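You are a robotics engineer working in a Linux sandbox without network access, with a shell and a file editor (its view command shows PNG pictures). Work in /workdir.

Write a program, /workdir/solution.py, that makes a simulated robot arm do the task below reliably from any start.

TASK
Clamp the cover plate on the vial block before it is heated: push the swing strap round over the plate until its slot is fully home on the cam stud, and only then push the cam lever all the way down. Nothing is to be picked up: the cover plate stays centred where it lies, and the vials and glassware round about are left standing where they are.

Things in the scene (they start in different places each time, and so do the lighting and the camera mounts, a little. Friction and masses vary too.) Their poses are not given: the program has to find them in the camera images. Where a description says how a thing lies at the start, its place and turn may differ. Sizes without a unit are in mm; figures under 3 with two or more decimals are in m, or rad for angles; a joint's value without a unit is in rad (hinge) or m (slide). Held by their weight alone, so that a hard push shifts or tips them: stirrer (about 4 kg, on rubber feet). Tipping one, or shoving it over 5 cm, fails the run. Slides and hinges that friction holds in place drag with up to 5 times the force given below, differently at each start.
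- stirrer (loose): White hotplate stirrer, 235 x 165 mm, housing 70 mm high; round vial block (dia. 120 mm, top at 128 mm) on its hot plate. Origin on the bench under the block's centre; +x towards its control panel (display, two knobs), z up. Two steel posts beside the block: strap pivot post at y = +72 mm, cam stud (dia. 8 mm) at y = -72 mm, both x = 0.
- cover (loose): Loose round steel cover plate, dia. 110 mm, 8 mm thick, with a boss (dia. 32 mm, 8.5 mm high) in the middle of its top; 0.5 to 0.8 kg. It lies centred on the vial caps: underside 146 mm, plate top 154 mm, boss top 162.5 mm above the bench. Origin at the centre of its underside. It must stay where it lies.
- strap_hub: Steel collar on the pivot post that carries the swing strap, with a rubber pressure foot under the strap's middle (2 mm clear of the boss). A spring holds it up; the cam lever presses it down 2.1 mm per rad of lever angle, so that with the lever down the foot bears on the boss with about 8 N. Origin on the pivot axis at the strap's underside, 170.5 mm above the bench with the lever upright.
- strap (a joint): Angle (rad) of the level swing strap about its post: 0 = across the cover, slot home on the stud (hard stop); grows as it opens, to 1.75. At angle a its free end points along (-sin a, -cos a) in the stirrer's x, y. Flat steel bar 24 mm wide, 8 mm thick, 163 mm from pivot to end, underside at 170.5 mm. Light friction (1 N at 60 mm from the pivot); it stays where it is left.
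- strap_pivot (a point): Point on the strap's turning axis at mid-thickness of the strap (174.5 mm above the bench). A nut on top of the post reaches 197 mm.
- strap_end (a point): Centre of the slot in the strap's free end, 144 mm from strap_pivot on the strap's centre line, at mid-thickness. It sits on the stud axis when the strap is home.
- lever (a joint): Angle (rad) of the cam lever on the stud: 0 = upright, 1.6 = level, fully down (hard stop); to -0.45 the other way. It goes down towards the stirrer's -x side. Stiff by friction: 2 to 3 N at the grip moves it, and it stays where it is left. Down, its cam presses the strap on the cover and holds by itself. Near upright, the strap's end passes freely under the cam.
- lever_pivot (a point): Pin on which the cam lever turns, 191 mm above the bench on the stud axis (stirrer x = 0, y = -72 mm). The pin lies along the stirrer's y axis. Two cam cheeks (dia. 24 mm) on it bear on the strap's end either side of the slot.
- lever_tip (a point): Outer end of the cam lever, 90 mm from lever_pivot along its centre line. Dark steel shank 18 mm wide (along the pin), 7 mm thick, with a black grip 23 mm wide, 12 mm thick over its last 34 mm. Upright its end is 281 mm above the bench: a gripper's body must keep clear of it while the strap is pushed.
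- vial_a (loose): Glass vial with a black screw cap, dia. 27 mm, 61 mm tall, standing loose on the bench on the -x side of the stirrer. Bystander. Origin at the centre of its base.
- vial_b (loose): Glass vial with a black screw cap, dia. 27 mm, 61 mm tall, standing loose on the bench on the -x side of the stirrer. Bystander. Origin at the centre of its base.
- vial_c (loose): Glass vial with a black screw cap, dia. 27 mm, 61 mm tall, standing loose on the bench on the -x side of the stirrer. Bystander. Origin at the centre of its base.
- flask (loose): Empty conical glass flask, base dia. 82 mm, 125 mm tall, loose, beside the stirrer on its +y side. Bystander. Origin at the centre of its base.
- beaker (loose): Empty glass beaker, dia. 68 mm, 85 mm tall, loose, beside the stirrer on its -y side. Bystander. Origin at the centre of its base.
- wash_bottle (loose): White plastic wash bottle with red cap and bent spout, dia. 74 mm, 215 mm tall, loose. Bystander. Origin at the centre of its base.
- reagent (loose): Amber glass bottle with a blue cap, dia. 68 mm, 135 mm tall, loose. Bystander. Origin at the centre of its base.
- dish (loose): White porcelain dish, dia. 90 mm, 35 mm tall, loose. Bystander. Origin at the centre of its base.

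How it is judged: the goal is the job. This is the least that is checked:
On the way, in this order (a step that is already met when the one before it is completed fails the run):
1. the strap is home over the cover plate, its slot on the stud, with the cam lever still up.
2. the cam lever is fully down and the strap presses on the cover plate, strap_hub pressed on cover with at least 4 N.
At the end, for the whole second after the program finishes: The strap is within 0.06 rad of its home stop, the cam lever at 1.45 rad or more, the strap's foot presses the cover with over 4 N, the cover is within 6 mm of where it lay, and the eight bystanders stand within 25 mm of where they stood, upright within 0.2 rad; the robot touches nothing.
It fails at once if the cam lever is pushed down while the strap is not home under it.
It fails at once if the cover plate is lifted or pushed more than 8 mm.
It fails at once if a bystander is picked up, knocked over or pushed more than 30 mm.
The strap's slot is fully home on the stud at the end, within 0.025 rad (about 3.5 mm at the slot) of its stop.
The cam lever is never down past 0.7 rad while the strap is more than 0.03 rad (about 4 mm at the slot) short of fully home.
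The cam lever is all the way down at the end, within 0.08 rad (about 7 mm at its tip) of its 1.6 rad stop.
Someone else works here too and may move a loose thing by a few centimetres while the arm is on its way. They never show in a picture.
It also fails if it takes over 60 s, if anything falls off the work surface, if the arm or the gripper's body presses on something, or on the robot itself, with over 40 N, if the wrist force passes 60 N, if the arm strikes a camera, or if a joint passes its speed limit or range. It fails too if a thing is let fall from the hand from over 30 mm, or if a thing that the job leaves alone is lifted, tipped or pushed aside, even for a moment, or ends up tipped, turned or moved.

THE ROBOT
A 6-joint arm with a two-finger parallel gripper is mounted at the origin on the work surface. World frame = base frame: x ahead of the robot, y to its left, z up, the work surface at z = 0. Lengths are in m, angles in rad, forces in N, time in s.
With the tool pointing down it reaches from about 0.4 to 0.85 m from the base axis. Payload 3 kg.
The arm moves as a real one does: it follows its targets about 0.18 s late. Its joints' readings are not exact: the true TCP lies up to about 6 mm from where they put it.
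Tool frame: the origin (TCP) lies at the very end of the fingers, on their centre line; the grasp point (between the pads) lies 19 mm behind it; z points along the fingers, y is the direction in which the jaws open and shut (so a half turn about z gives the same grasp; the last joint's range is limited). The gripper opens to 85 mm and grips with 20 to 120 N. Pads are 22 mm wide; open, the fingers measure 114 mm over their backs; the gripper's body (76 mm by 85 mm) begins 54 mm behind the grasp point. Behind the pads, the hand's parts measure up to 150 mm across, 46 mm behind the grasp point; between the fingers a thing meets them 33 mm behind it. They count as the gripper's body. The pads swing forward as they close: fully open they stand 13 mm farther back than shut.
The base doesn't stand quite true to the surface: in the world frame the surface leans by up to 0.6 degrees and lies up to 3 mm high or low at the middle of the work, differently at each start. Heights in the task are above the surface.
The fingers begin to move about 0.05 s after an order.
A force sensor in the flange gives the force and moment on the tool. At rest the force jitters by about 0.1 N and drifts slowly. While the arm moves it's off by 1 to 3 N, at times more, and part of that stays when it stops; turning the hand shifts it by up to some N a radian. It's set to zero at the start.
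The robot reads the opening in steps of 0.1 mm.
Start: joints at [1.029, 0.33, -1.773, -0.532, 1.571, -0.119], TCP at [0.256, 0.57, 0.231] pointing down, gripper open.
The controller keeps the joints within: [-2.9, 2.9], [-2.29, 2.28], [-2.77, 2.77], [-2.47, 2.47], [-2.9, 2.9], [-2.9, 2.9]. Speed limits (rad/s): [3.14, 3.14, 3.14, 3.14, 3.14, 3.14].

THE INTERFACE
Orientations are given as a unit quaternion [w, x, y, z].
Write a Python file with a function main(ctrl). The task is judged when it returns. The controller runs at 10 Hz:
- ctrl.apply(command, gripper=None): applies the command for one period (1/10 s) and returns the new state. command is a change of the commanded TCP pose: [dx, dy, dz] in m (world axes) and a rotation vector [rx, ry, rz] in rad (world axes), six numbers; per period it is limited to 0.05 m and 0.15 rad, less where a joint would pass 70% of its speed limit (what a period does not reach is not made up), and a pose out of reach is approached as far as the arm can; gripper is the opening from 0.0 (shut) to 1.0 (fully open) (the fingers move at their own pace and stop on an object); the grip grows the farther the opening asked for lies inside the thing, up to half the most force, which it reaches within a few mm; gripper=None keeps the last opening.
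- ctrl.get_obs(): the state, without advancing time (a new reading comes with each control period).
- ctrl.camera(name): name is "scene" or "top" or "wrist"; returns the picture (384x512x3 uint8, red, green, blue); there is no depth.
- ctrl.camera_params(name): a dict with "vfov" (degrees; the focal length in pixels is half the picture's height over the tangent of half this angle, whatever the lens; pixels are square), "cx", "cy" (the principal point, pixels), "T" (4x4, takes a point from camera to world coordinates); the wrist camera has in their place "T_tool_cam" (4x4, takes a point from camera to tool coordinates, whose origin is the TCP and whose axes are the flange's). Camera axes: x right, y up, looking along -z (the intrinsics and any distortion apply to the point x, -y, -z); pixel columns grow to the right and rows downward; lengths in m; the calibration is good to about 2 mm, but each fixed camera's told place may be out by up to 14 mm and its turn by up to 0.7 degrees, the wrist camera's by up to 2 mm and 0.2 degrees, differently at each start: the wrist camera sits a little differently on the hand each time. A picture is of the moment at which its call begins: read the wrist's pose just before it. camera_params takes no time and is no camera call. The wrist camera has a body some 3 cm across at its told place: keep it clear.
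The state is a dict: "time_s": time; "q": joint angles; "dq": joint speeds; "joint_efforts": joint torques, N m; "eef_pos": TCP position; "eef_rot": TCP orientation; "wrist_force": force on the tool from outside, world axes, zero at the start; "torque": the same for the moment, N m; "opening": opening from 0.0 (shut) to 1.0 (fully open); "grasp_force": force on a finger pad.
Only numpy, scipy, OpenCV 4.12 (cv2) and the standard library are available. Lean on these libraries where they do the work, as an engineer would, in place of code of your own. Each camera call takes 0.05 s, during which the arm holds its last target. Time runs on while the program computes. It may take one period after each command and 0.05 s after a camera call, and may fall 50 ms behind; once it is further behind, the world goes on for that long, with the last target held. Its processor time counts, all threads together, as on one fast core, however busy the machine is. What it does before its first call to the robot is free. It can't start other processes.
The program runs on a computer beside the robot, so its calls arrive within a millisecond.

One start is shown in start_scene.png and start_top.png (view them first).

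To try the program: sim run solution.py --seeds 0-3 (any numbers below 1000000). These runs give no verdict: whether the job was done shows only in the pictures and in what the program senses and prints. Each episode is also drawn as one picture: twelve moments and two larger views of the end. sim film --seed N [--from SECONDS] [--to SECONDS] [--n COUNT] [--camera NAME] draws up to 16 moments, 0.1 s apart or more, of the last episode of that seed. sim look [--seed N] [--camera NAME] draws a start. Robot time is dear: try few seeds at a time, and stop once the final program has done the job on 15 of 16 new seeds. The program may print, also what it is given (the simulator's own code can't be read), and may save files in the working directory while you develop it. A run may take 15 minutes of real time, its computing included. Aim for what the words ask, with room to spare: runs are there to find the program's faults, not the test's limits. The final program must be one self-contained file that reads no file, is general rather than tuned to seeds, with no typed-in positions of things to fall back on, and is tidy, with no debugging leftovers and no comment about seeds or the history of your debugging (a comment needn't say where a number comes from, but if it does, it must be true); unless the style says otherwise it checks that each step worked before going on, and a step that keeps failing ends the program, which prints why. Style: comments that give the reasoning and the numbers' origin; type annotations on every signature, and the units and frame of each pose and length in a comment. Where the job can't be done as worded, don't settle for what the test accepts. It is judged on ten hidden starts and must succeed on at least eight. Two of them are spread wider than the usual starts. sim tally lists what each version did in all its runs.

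View /workdir/start_scene.png

View /workdir/start_top.png

```bash
cd /workdir; ls -la; sim --help; sim run --help; sim look --help; sim film --help; nproc; python3 -c "import cv2, scipy; print(cv2.__version__, scipy.__version__)"
```

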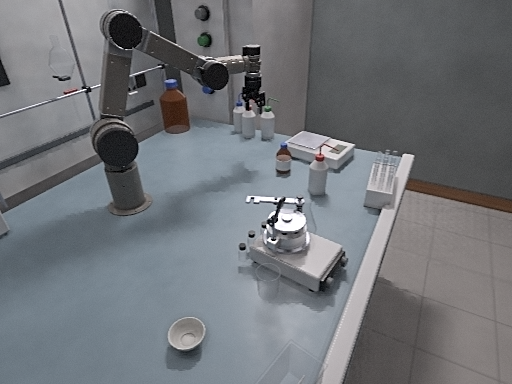

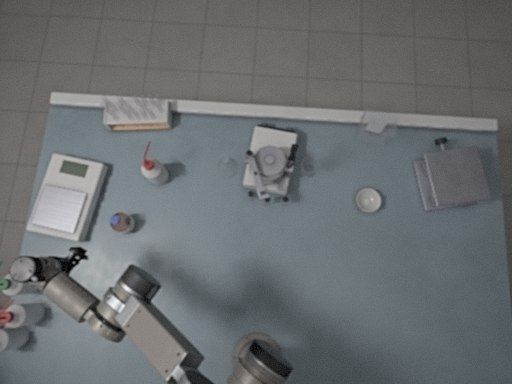

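```text
total 528
drwxr-xr-x  3 agent agent   4096 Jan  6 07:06 .
drwxr-xr-x 23 root  root    4096 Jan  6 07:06 ..
drwxr-xr-x  2 agent agent   4096 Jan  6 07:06 pics
-rw-r--r--  1 agent agent 269349 Jan  1  1970 start_scene.png
-rw-r--r--  1 agent agent 256262 Jan  1  1970 start_top.png
usage: sim [-h] {run,look,film,tally} ...

positional arguments:
  {run,look,film,tally}

options:
  -h, --help            show this help message and exit
usage: sim run [-h] [--seeds SEEDS] [--film] program

positional arguments:
  program

options:
  -h, --help     show this help message and exit
  --seeds SEEDS
  --film
usage: sim look [-h] [--seed SEED] [--camera CAMERA]

options:
  -h, --help       show this help message and exit
  --seed SEED
  --camera CAMERA
usage: sim film [-h] [--seed SEED] [--from START] [--to STOP] [--n N]
                [--camera CAMERA]

options:
  -h, --help       show this help message and exit
  --seed SEED
  --from START
  --to STOP
  --n N
  --camera CAMERA
4
4.12.0 1.16.1
```

```bash
cd /workdir; for s in 0 1 2 3 4 5; do sim look --seed $s; done; sim look --seed 0 --camera wrist; ls pics; sim tally
```

```text
picture: /workdir/pics/look_1.png
picture: /workdir/pics/look_2.png
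picture: /workdir/pics/look_3.png
picture: /workdir/pics/look_4.png
picture: /workdir/pics/look_5.png
picture: /workdir/pics/look_6.png
picture: /workdir/pics/look_7.png
look_1.png
look_2.png
look_3.png
look_4.png
look_5.png
look_6.png
look_7.png
no runs yet
```

```bash
cd /workdir; python3 -c "
import cv2,numpy as np
ims=[cv2.imread(f'pics/look_{i}.png') for i in range(1,8)]
print([i.shape for i in ims])
cv2.imwrite('m.png',np.vstack([np.hstack(ims[0:2]),np.hstack(ims[2:4]),np.hstack(ims[4:6])]))"
```

View /workdir/m.png

View /workdir/pics/look_7.png

```text
[(384, 512, 3), (384, 512, 3), (384, 512, 3), (384, 512, 3), (384, 512, 3), (384, 512, 3), (384, 512, 3)]
```

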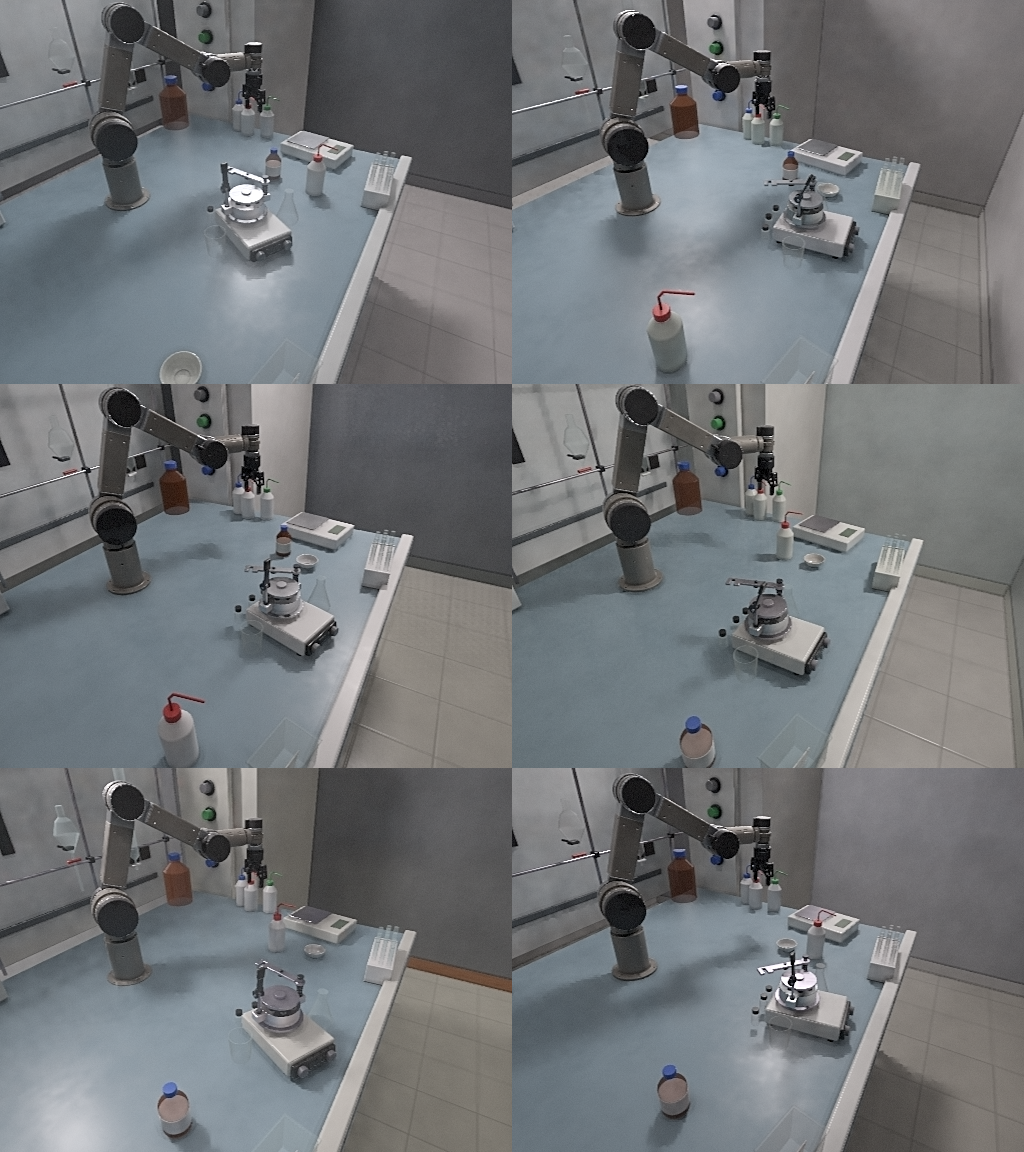

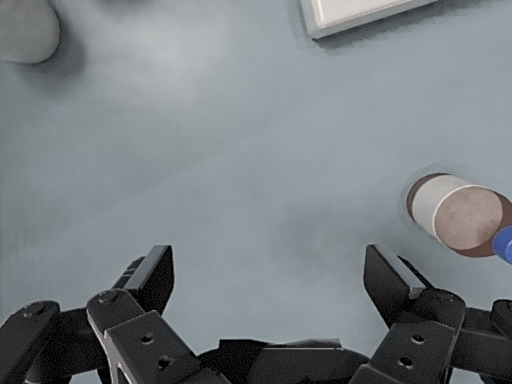

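```bash
cd /workdir; for s in 0 1 2 3 4 5 6 7 8 9 10 11; do sim look --seed $s --camera top; done >/dev/null; python3 -c "
import cv2,numpy as np
ims=[cv2.imread(f'pics/look_{i}.png') for i in range(8,20)]
cv2.imwrite('m.png',np.vstack([np.hstack(ims[i:i+3]) for i in range(0,12,3)]))"
cat > probe.py <<'E'
import numpy as np
def main(ctrl):
    np.set_printoptions(precision=4,suppress=True)
    for n in ("scene","top","wrist"): print(n,ctrl.camera_params(n))
    print(ctrl.get_obs())
E
sim run probe.py --seeds 0
```

View /workdir/m.png

```text
seed 0: ran (1.3 s)
  peaks (forces smoothed over 0.04 s; joint_speed as a share of its limit): {'wrist_N': 0.02, 'joint_speed': 0.0}
  printed:
    scene {'vfov': 59.473083473371425, 'cx': 250.93511061103936, 'cy': 196.55498397816848, 'T': array([[ 0.8775, -0.2604,  0.4026,  0.9696],
           [ 0.4795,  0.4723, -0.7396, -0.7516],
           [ 0.0025,  0.8421,  0.5393,  0.7558],
           [ 0.    ,  0.    ,  0.    ,  1.    ]])}
    top {'vfov': 53.454490642790844, 'cx': 254.9557291211203, 'cy': 187.43055148385326, 'T': array([[-0.0285,  0.9753, -0.2192,  0.2808],
           [-0.9996, -0.0296, -0.002 ,  0.0161],
           [-0.0084,  0.219 ,  0.9757,  1.4134],
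           [ 0.    ,  0.    ,  0.    ,  1.    ]])}
    wrist {'vfov': 62.298989753888584, 'cx': 255.33687277477526, 'cy': 192.67393028535125, 'T_tool_cam': array([[-0.0007,  0.9644,  0.2644,  0.0676],
           [ 1.    ,  0.0008, -0.0003, -0.0043],
           [-0.0005,  0.2644, -0.9644, -0.1427],
           [ 0.    ,  0.    ,  0.    ,  1.    ]])}
    {'time_s': 0.0, 'q': array([ 1.029 ,  0.3304, -1.7733, -0.5317,  1.5708, -0.119 ]), 'dq': array([ 0.0008, -0.0005, -0.001 ,  0.    , -0.0015, -0.    ]), 'joint_efforts': array([ -0.0802, -49.581 ,  22.8896,  -5.6273,  -0.0023,   0.0016]), 'eef_pos': array([0.2563, 0.5698, 0.2307]), 'eef_rot': array([ 0.0003,  0.8397,  0.543 , -0.0005]), 'wrist_force': array([0., 0., 0.]), 'torque': array([-0.    , -0.0004,  0.0002]), 'grasp_force': 0.0, 'opening': 1.0003747072599531}
1 run
```

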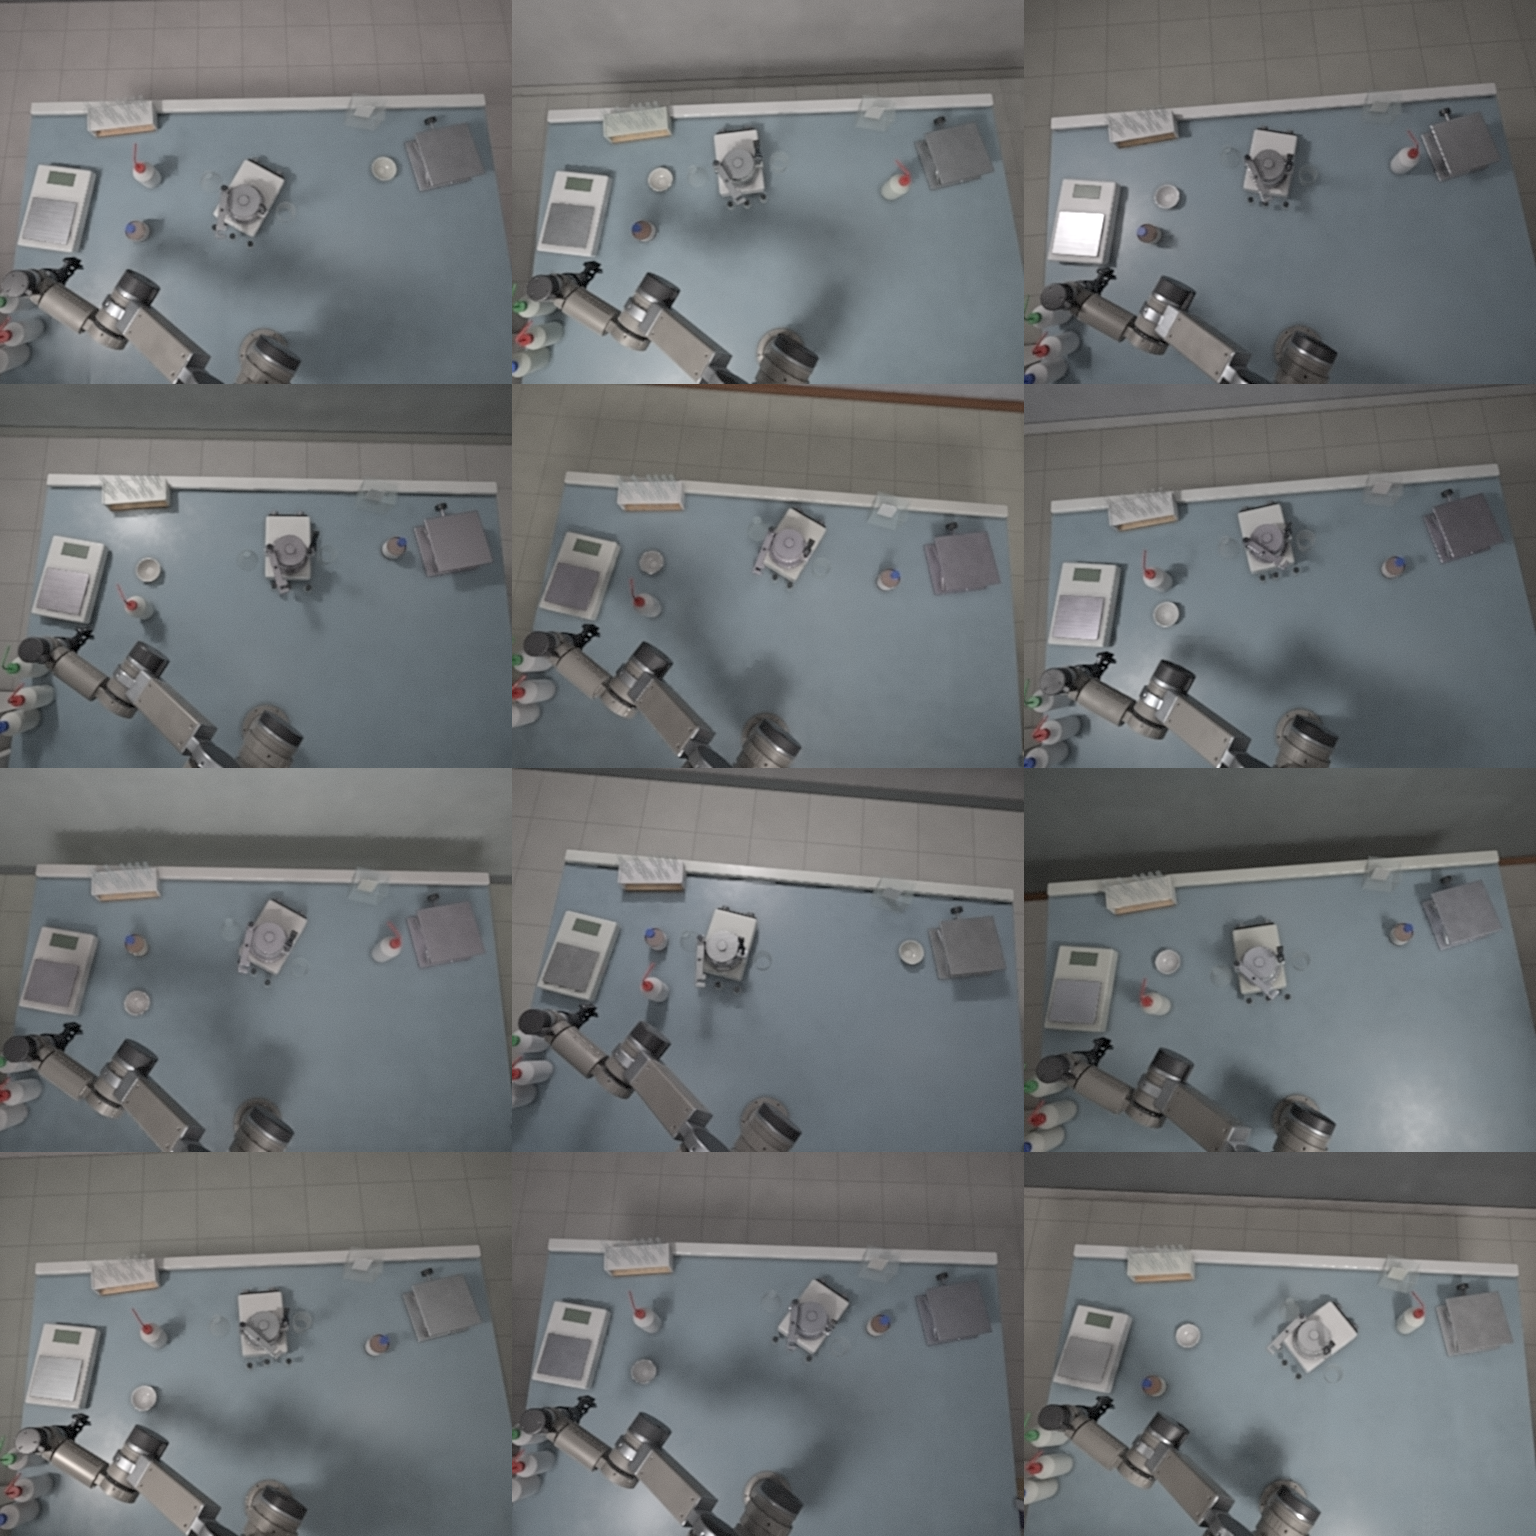

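```bash
cd /workdir; mkdir -p data; cat > probe.py <<'E'
import numpy as np, cv2, pickle, time, os
from scipy.spatial.transform import Rotation as Rot
def proj(P,T,p):
    f=192/np.tan(np.radians(p['vfov'])/2)
    c=(P-T[:3,3])@T[:3,:3]
    return np.stack([p['cx']+f*c[...,0]/-c[...,2],p['cy']+f*c[...,1]/c[...,2]],-1)
def coarse(im,p):
    xs=np.arange(0.15,1.05,0.004); ys=np.arange(-0.6,0.6,0.004)
    X,Y=np.meshgrid(xs,ys); uv=proj(np.stack([X,Y,0*X+0.07],-1),p['T'],p).astype('f4')
    r=cv2.remap(im,uv[...,0],uv[...,1],cv2.INTER_LINEAR).astype('f4')
    g=(r[...,0]-r[...,2])/(r.sum(-1)+30)
    best=(-9,)
    u,v=np.meshgrid(np.arange(-45,46)*.004,np.arange(-45,46)*.004)
    for yaw in np.radians(np.arange(-90,90,4)):
        a=u*np.cos(yaw)+v*np.sin(yaw); b=-u*np.sin(yaw)+v*np.cos(yaw)
        d=np.maximum(abs(a)-.1175,abs(b)-.0825)
        k=(d<0)/(d<0).sum()-((d>0)&(d<.025))/((d>0)&(d<.025)).sum()
        s=cv2.filter2D(g,-1,k.astype('f4')); s[(np.hypot(X,Y)<.38)|(np.hypot(X,Y)>.88)|(abs(Y)>.4)]=-9
        i=np.unravel_index(s.argmax(),s.shape)
        if s[i]>best[0]: best=(s[i],X[i],Y[i],yaw)
    return best
def main(ctrl):
    o=ctrl.get_obs(); st={'p':o['eef_pos'].copy(),'R':Rot.from_quat(o['eef_rot'],scalar_first=True)}
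    def go(p,R,v=0.35):
        d=p-st['p']; r=(R*st['R'].inv()).as_rotvec()
        n=int(max(np.linalg.norm(d)/(v*.1),np.linalg.norm(r)/.08,2)*1.5)+1
        s=np.diff((1-np.cos(np.linspace(0,np.pi,n+1)))/2)
        for k in s: ctrl.apply(np.r_[d*k,r*k],0.0)
        st['p']=p; st['R']=R
        for _ in range(5): ctrl.apply(np.zeros(6))
    D={'top':(ctrl.camera('top'),ctrl.camera_params('top')),'scene':(ctrl.camera('scene'),ctrl.camera_params('scene')),'wp':ctrl.camera_params('wrist'),'views':[]}
    s,x,y,yaw=coarse(*D['top']); print(s,x,y,yaw); D['coarse']=(x,y,yaw)
    go(st['p']+[0,0,.15],st['R'])
    Z=Rot.from_euler('z',yaw)
    def down(a): return Rot.from_euler('z',yaw+a)*Rot.from_euler('x',np.pi)
    for off,a in [((-.04,0,.38),0),((-.07,0,.32),0),((-.06,.05,.32),np.pi/2),((-.11,-.02,.25),np.pi/2),((-.06,-.05,.32),0)]:
        if off[2]<.3: go(np.array([x,y,0])+Z.apply([off[0],off[1],.32]),down(a))
        if st['p'][2]<.3: go(st['p']+[0,0,.07],st['R'])
        go(np.array([x,y,0])+Z.apply(off),down(a))
        o=ctrl.get_obs(); D['views'].append((ctrl.camera('wrist'),o)); print(o['time_s'],o['eef_pos']-st['p'],o['q'],o['wrist_force'])
    pickle.dump(D,open(f'data/p_{x:.3f}_{y:.3f}.pkl','wb'))
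E
sim run probe.py --seeds 0-3; ls data
```

```text
seed 0: ran (17.32 s, 0.17 s of it while the program computed)
  peaks (forces smoothed over 0.04 s; joint_speed as a share of its limit): {'wrist_N': 1.89, 'joint_speed': 0.29}
  printed:
    0.031482212 0.5540000000000004 0.04000000000000059 -0.5235987755982988
    5.1667 [8.67109019e-05 4.19271264e-04 5.42080625e-04] [-0.02655098 -0.07762485 -1.740994   -0.09350285  1.57078816  0.49693346] [ 3.78386982 -7.23577324 -0.27146169]
    6.1167 [ 0.00096031 -0.00086408  0.00090435] [ 4.37487863e-04 -1.11564883e-01 -1.96434816e+00 -2.83033479e-01
      1.56960480e+00  5.25887849e-01] [ 4.49737973 -7.10611077 -0.12586859]
    9.6667 [ 8.79656216e-05 -3.77075254e-05  5.23149413e-04] [ 7.36528426e-02  5.03217301e-04 -1.86080466e+00 -2.91315970e-01
      1.57069593e+00 -9.73299443e-01] [-0.11691349 -0.69378223  0.12144636]
    11.5167 [-8.49607696e-05  3.74563127e-04  1.37483569e-03] [ 0.00786566 -0.15856863 -2.24366754 -0.51548033  1.57226275 -1.03942549] [ 0.33494072 -0.03147993  0.15820074]
    15.9667 [4.43087490e-05 3.50145951e-04 5.42674890e-04] [-0.09924767 -0.17612683 -2.01882882 -0.27266905  1.570785    0.4241924 ] [ 4.28082464 -6.55940354 -0.09762364]
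seed 1: ran (16.62 s, 0.17 s of it while the program computed)
  peaks (forces smoothed over 0.04 s; joint_speed as a share of its limit): {'wrist_N': 1.79, 'joint_speed': 0.29}
  printed:
    0.027777873 0.6780000000000005 0.1520000000000007 0.10471975511965978
    4.475 [0.00011298 0.00033457 0.00062454] [ 0.11459749  0.29228029 -1.32571401 -0.04852141  1.57079822  0.00974452] [-4.22510991  0.00474674 -0.04131297]
    5.425 [6.34032907e-04 1.26587916e-05 2.64257445e-04] [ 0.11446813  0.23749613 -1.59013773 -0.25631756  1.57078654  0.01026637] [-3.32020092 -0.33639835  0.07290366]
    8.975 [ 0.00026509 -0.00013062  0.00063277] [ 0.19278174  0.284601   -1.52824488 -0.2426337   1.57079835 -1.48234447] [0.90732628 1.35245434 0.0730666 ]
    10.825 [0.00028694 0.00017596 0.00188226] [ 0.0806616   0.19674519 -1.87821611 -0.50604125  1.57167082 -1.59485158] [1.1020335  2.05948807 0.47104779]
    15.275 [0.00018292 0.00030038 0.00068081] [ 0.03518208  0.25022232 -1.57382768 -0.25461506  1.57129484 -0.06958973] [-4.28348864 -0.20358352  0.25029264]
seed 2: ran (16.92 s, 0.17 s of it while the program computed)
  peaks (forces smoothed over 0.04 s; joint_speed as a share of its limit): {'wrist_N': 1.79, 'joint_speed': 0.29}
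  printed:
    0.03214633 0.6940000000000005 0.044000000000000594 -0.24434609527920614
    4.775 [5.82913379e-05 4.15997285e-04 6.48494269e-04] [-0.03071548  0.29849838 -1.31735693 -0.04640961  1.57079812  0.21337995] [-1.24230217 -0.42071689  0.16954734]
    5.725 [ 0.00063291 -0.00098894  0.00029529] [-0.02276109  0.24715658 -1.57764734 -0.25352162  1.57081169  0.22357619] [-1.10493376 -1.33569178  0.52643289]
    9.275 [ 1.48737681e-04 -5.44803180e-05  6.44479055e-04] [ 0.05040165  0.31993535 -1.48062339 -0.23059145  1.57080498 -1.27584034] [ 0.30897878 -0.3080811   0.08168105]
    11.125 [0.00021567 0.00031163 0.00188324] [-0.03948506  0.19998416 -1.8743415  -0.50564924  1.57206012 -1.36608686] [0.13894911 0.12815764 0.76505743]
    15.575 [0.00015497 0.00056314 0.0006806 ] [-0.10272795  0.23079483 -1.59873789 -0.26007568  1.57207988  0.14142422] [-1.95238887 -0.35460952  0.5874464 ]
seed 3: ran (17.32 s, 0.17 s of it while the program computed)
  peaks (forces smoothed over 0.04 s; joint_speed as a share of its limit): {'wrist_N': 1.79, 'joint_speed': 0.29}
  printed:
    0.033040993 0.6580000000000005 -0.07999999999999952 -0.03490658503988659
    5.175 [-3.94568127e-06  3.30599615e-04  6.15554518e-04] [-0.24535814  0.20083547 -1.44290042 -0.07429024  1.57079772 -0.21081041] [-0.16004412 -1.11871875 -0.45396783]
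    6.125 [0.00040648 0.00016684 0.00033938] [-0.25609298  0.15000311 -1.69749229 -0.27623282  1.57079457 -0.21991691] [ 0.61320459 -1.32220077 -0.2279421 ]
    9.675 [4.46252181e-05 2.23474622e-04 6.44880570e-04] [-0.17052436  0.16804085 -1.6757229  -0.27339864  1.57206963 -1.70639575] [-0.53544065 -0.59426364 -0.23475389]
    11.525 [0.00015173 0.00038503 0.00185402] [-0.30755283  0.12490247 -1.96511613 -0.52085144  1.57207042 -1.84391802] [-0.56207019  0.22405585 -0.10336262]
    15.975 [0.00010443 0.00048892 0.00069616] [-0.33286668  0.19286545 -1.6461463  -0.26960245  1.57207557 -0.29833217] [ 0.52583148 -1.340712    0.09557363]
seed 0 drawn, picture: /workdir/pics/film_5_0.png
seed 1 drawn, picture: /workdir/pics/film_5_1.png
seed 2 drawn, picture: /workdir/pics/film_5_2.png
seed 3 drawn, picture: /workdir/pics/film_5_3.png
4 run
p_0.554_0.040.pkl
p_0.658_-0.080.pkl
p_0.678_0.152.pkl
p_0.694_0.044.pkl
```

```bash
cd /workdir; python3 -c "
import cv2,numpy as np,pickle,glob
rows=[]
for f in sorted(glob.glob('data/p_*')):
    D=pickle.load(open(f,'rb')); rows.append(np.hstack([v[0][...,::-1] for v in D['views'][:4]]))
cv2.imwrite('m.png',np.vstack(rows))"
```

View /workdir/m.png

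View /workdir/pics/film_5_0.png

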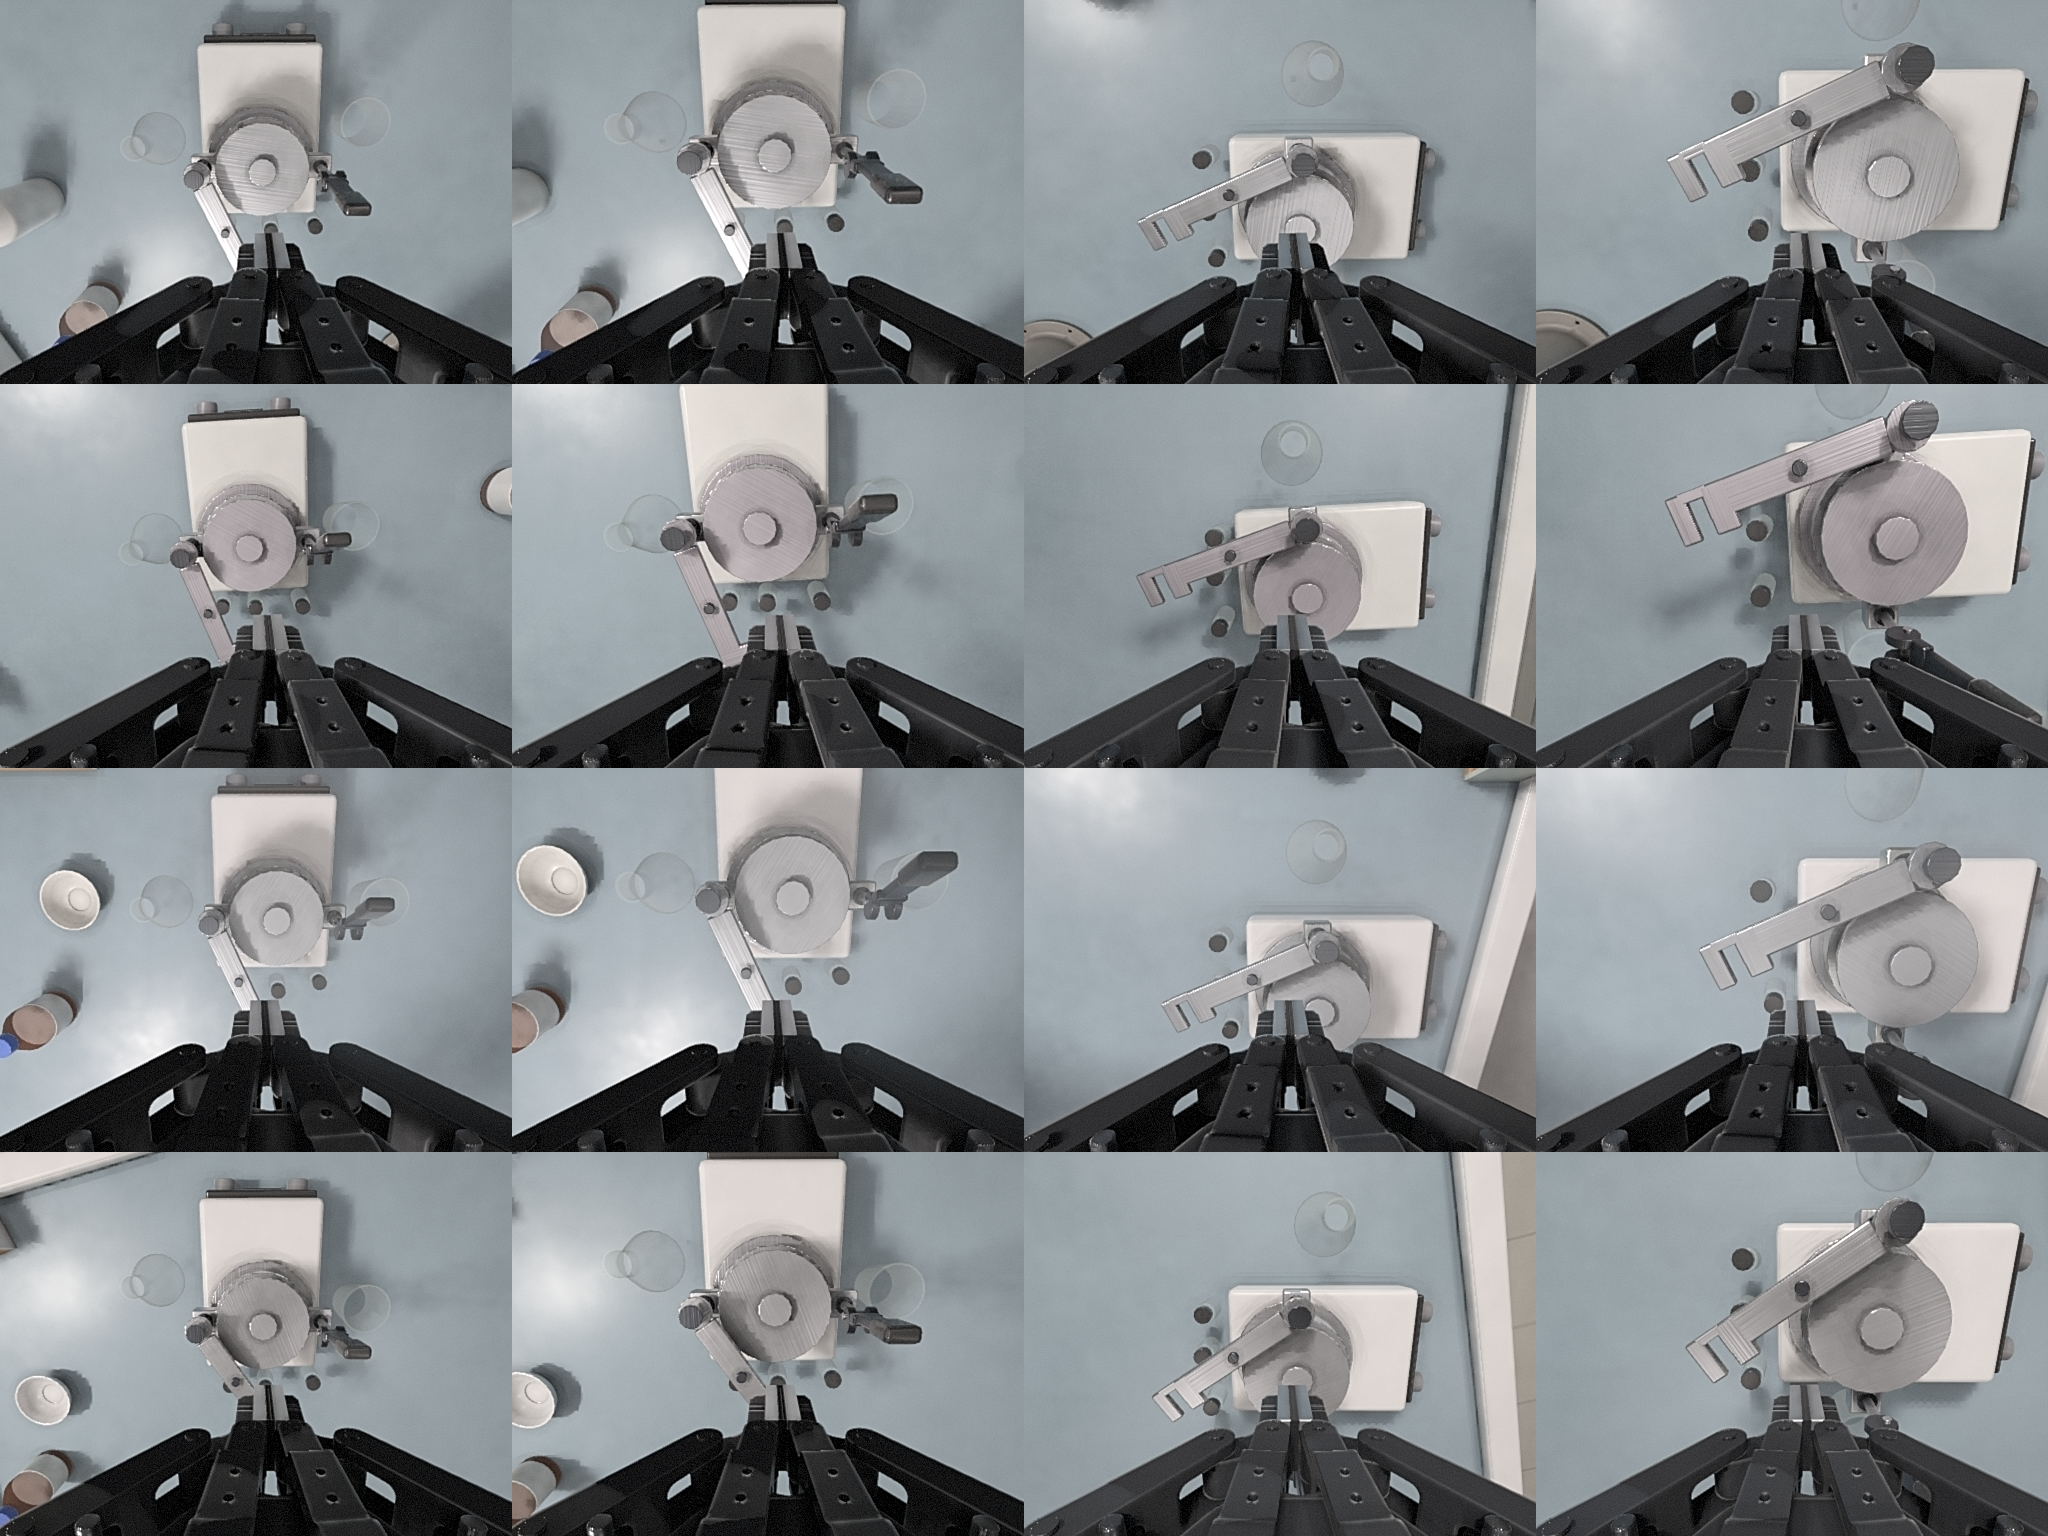

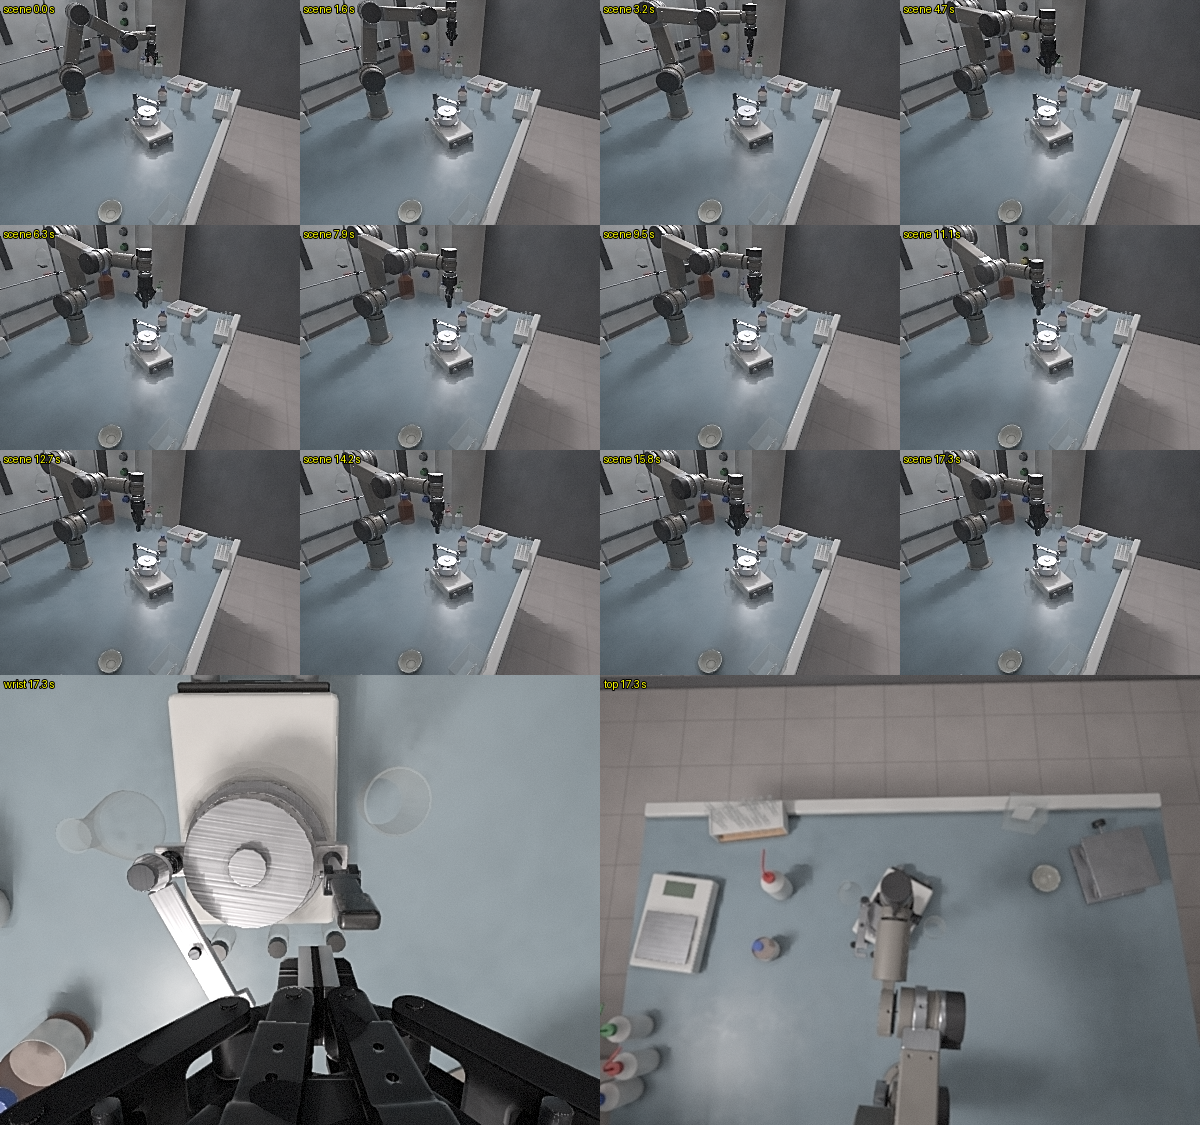

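```bash
cd /workdir; python3 -c "
import cv2,numpy as np,pickle,glob
fs=sorted(glob.glob('data/p_*'))
D=[pickle.load(open(f,'rb')) for f in fs]
z=lambda im,x,y:cv2.resize(im[y:y+260,x:x+330,::-1],None,fx=3,fy=3,interpolation=cv2.INTER_CUBIC)
cv2.imwrite('m.png',np.vstack([np.hstack([z(D[1]['views'][1][0],130,0),z(D[1]['views'][3][0],120,0)]),np.hstack([z(D[2]['views'][1][0],130,0),z(D[0]['views'][3][0],120,30)])]))"
```

View /workdir/m.png

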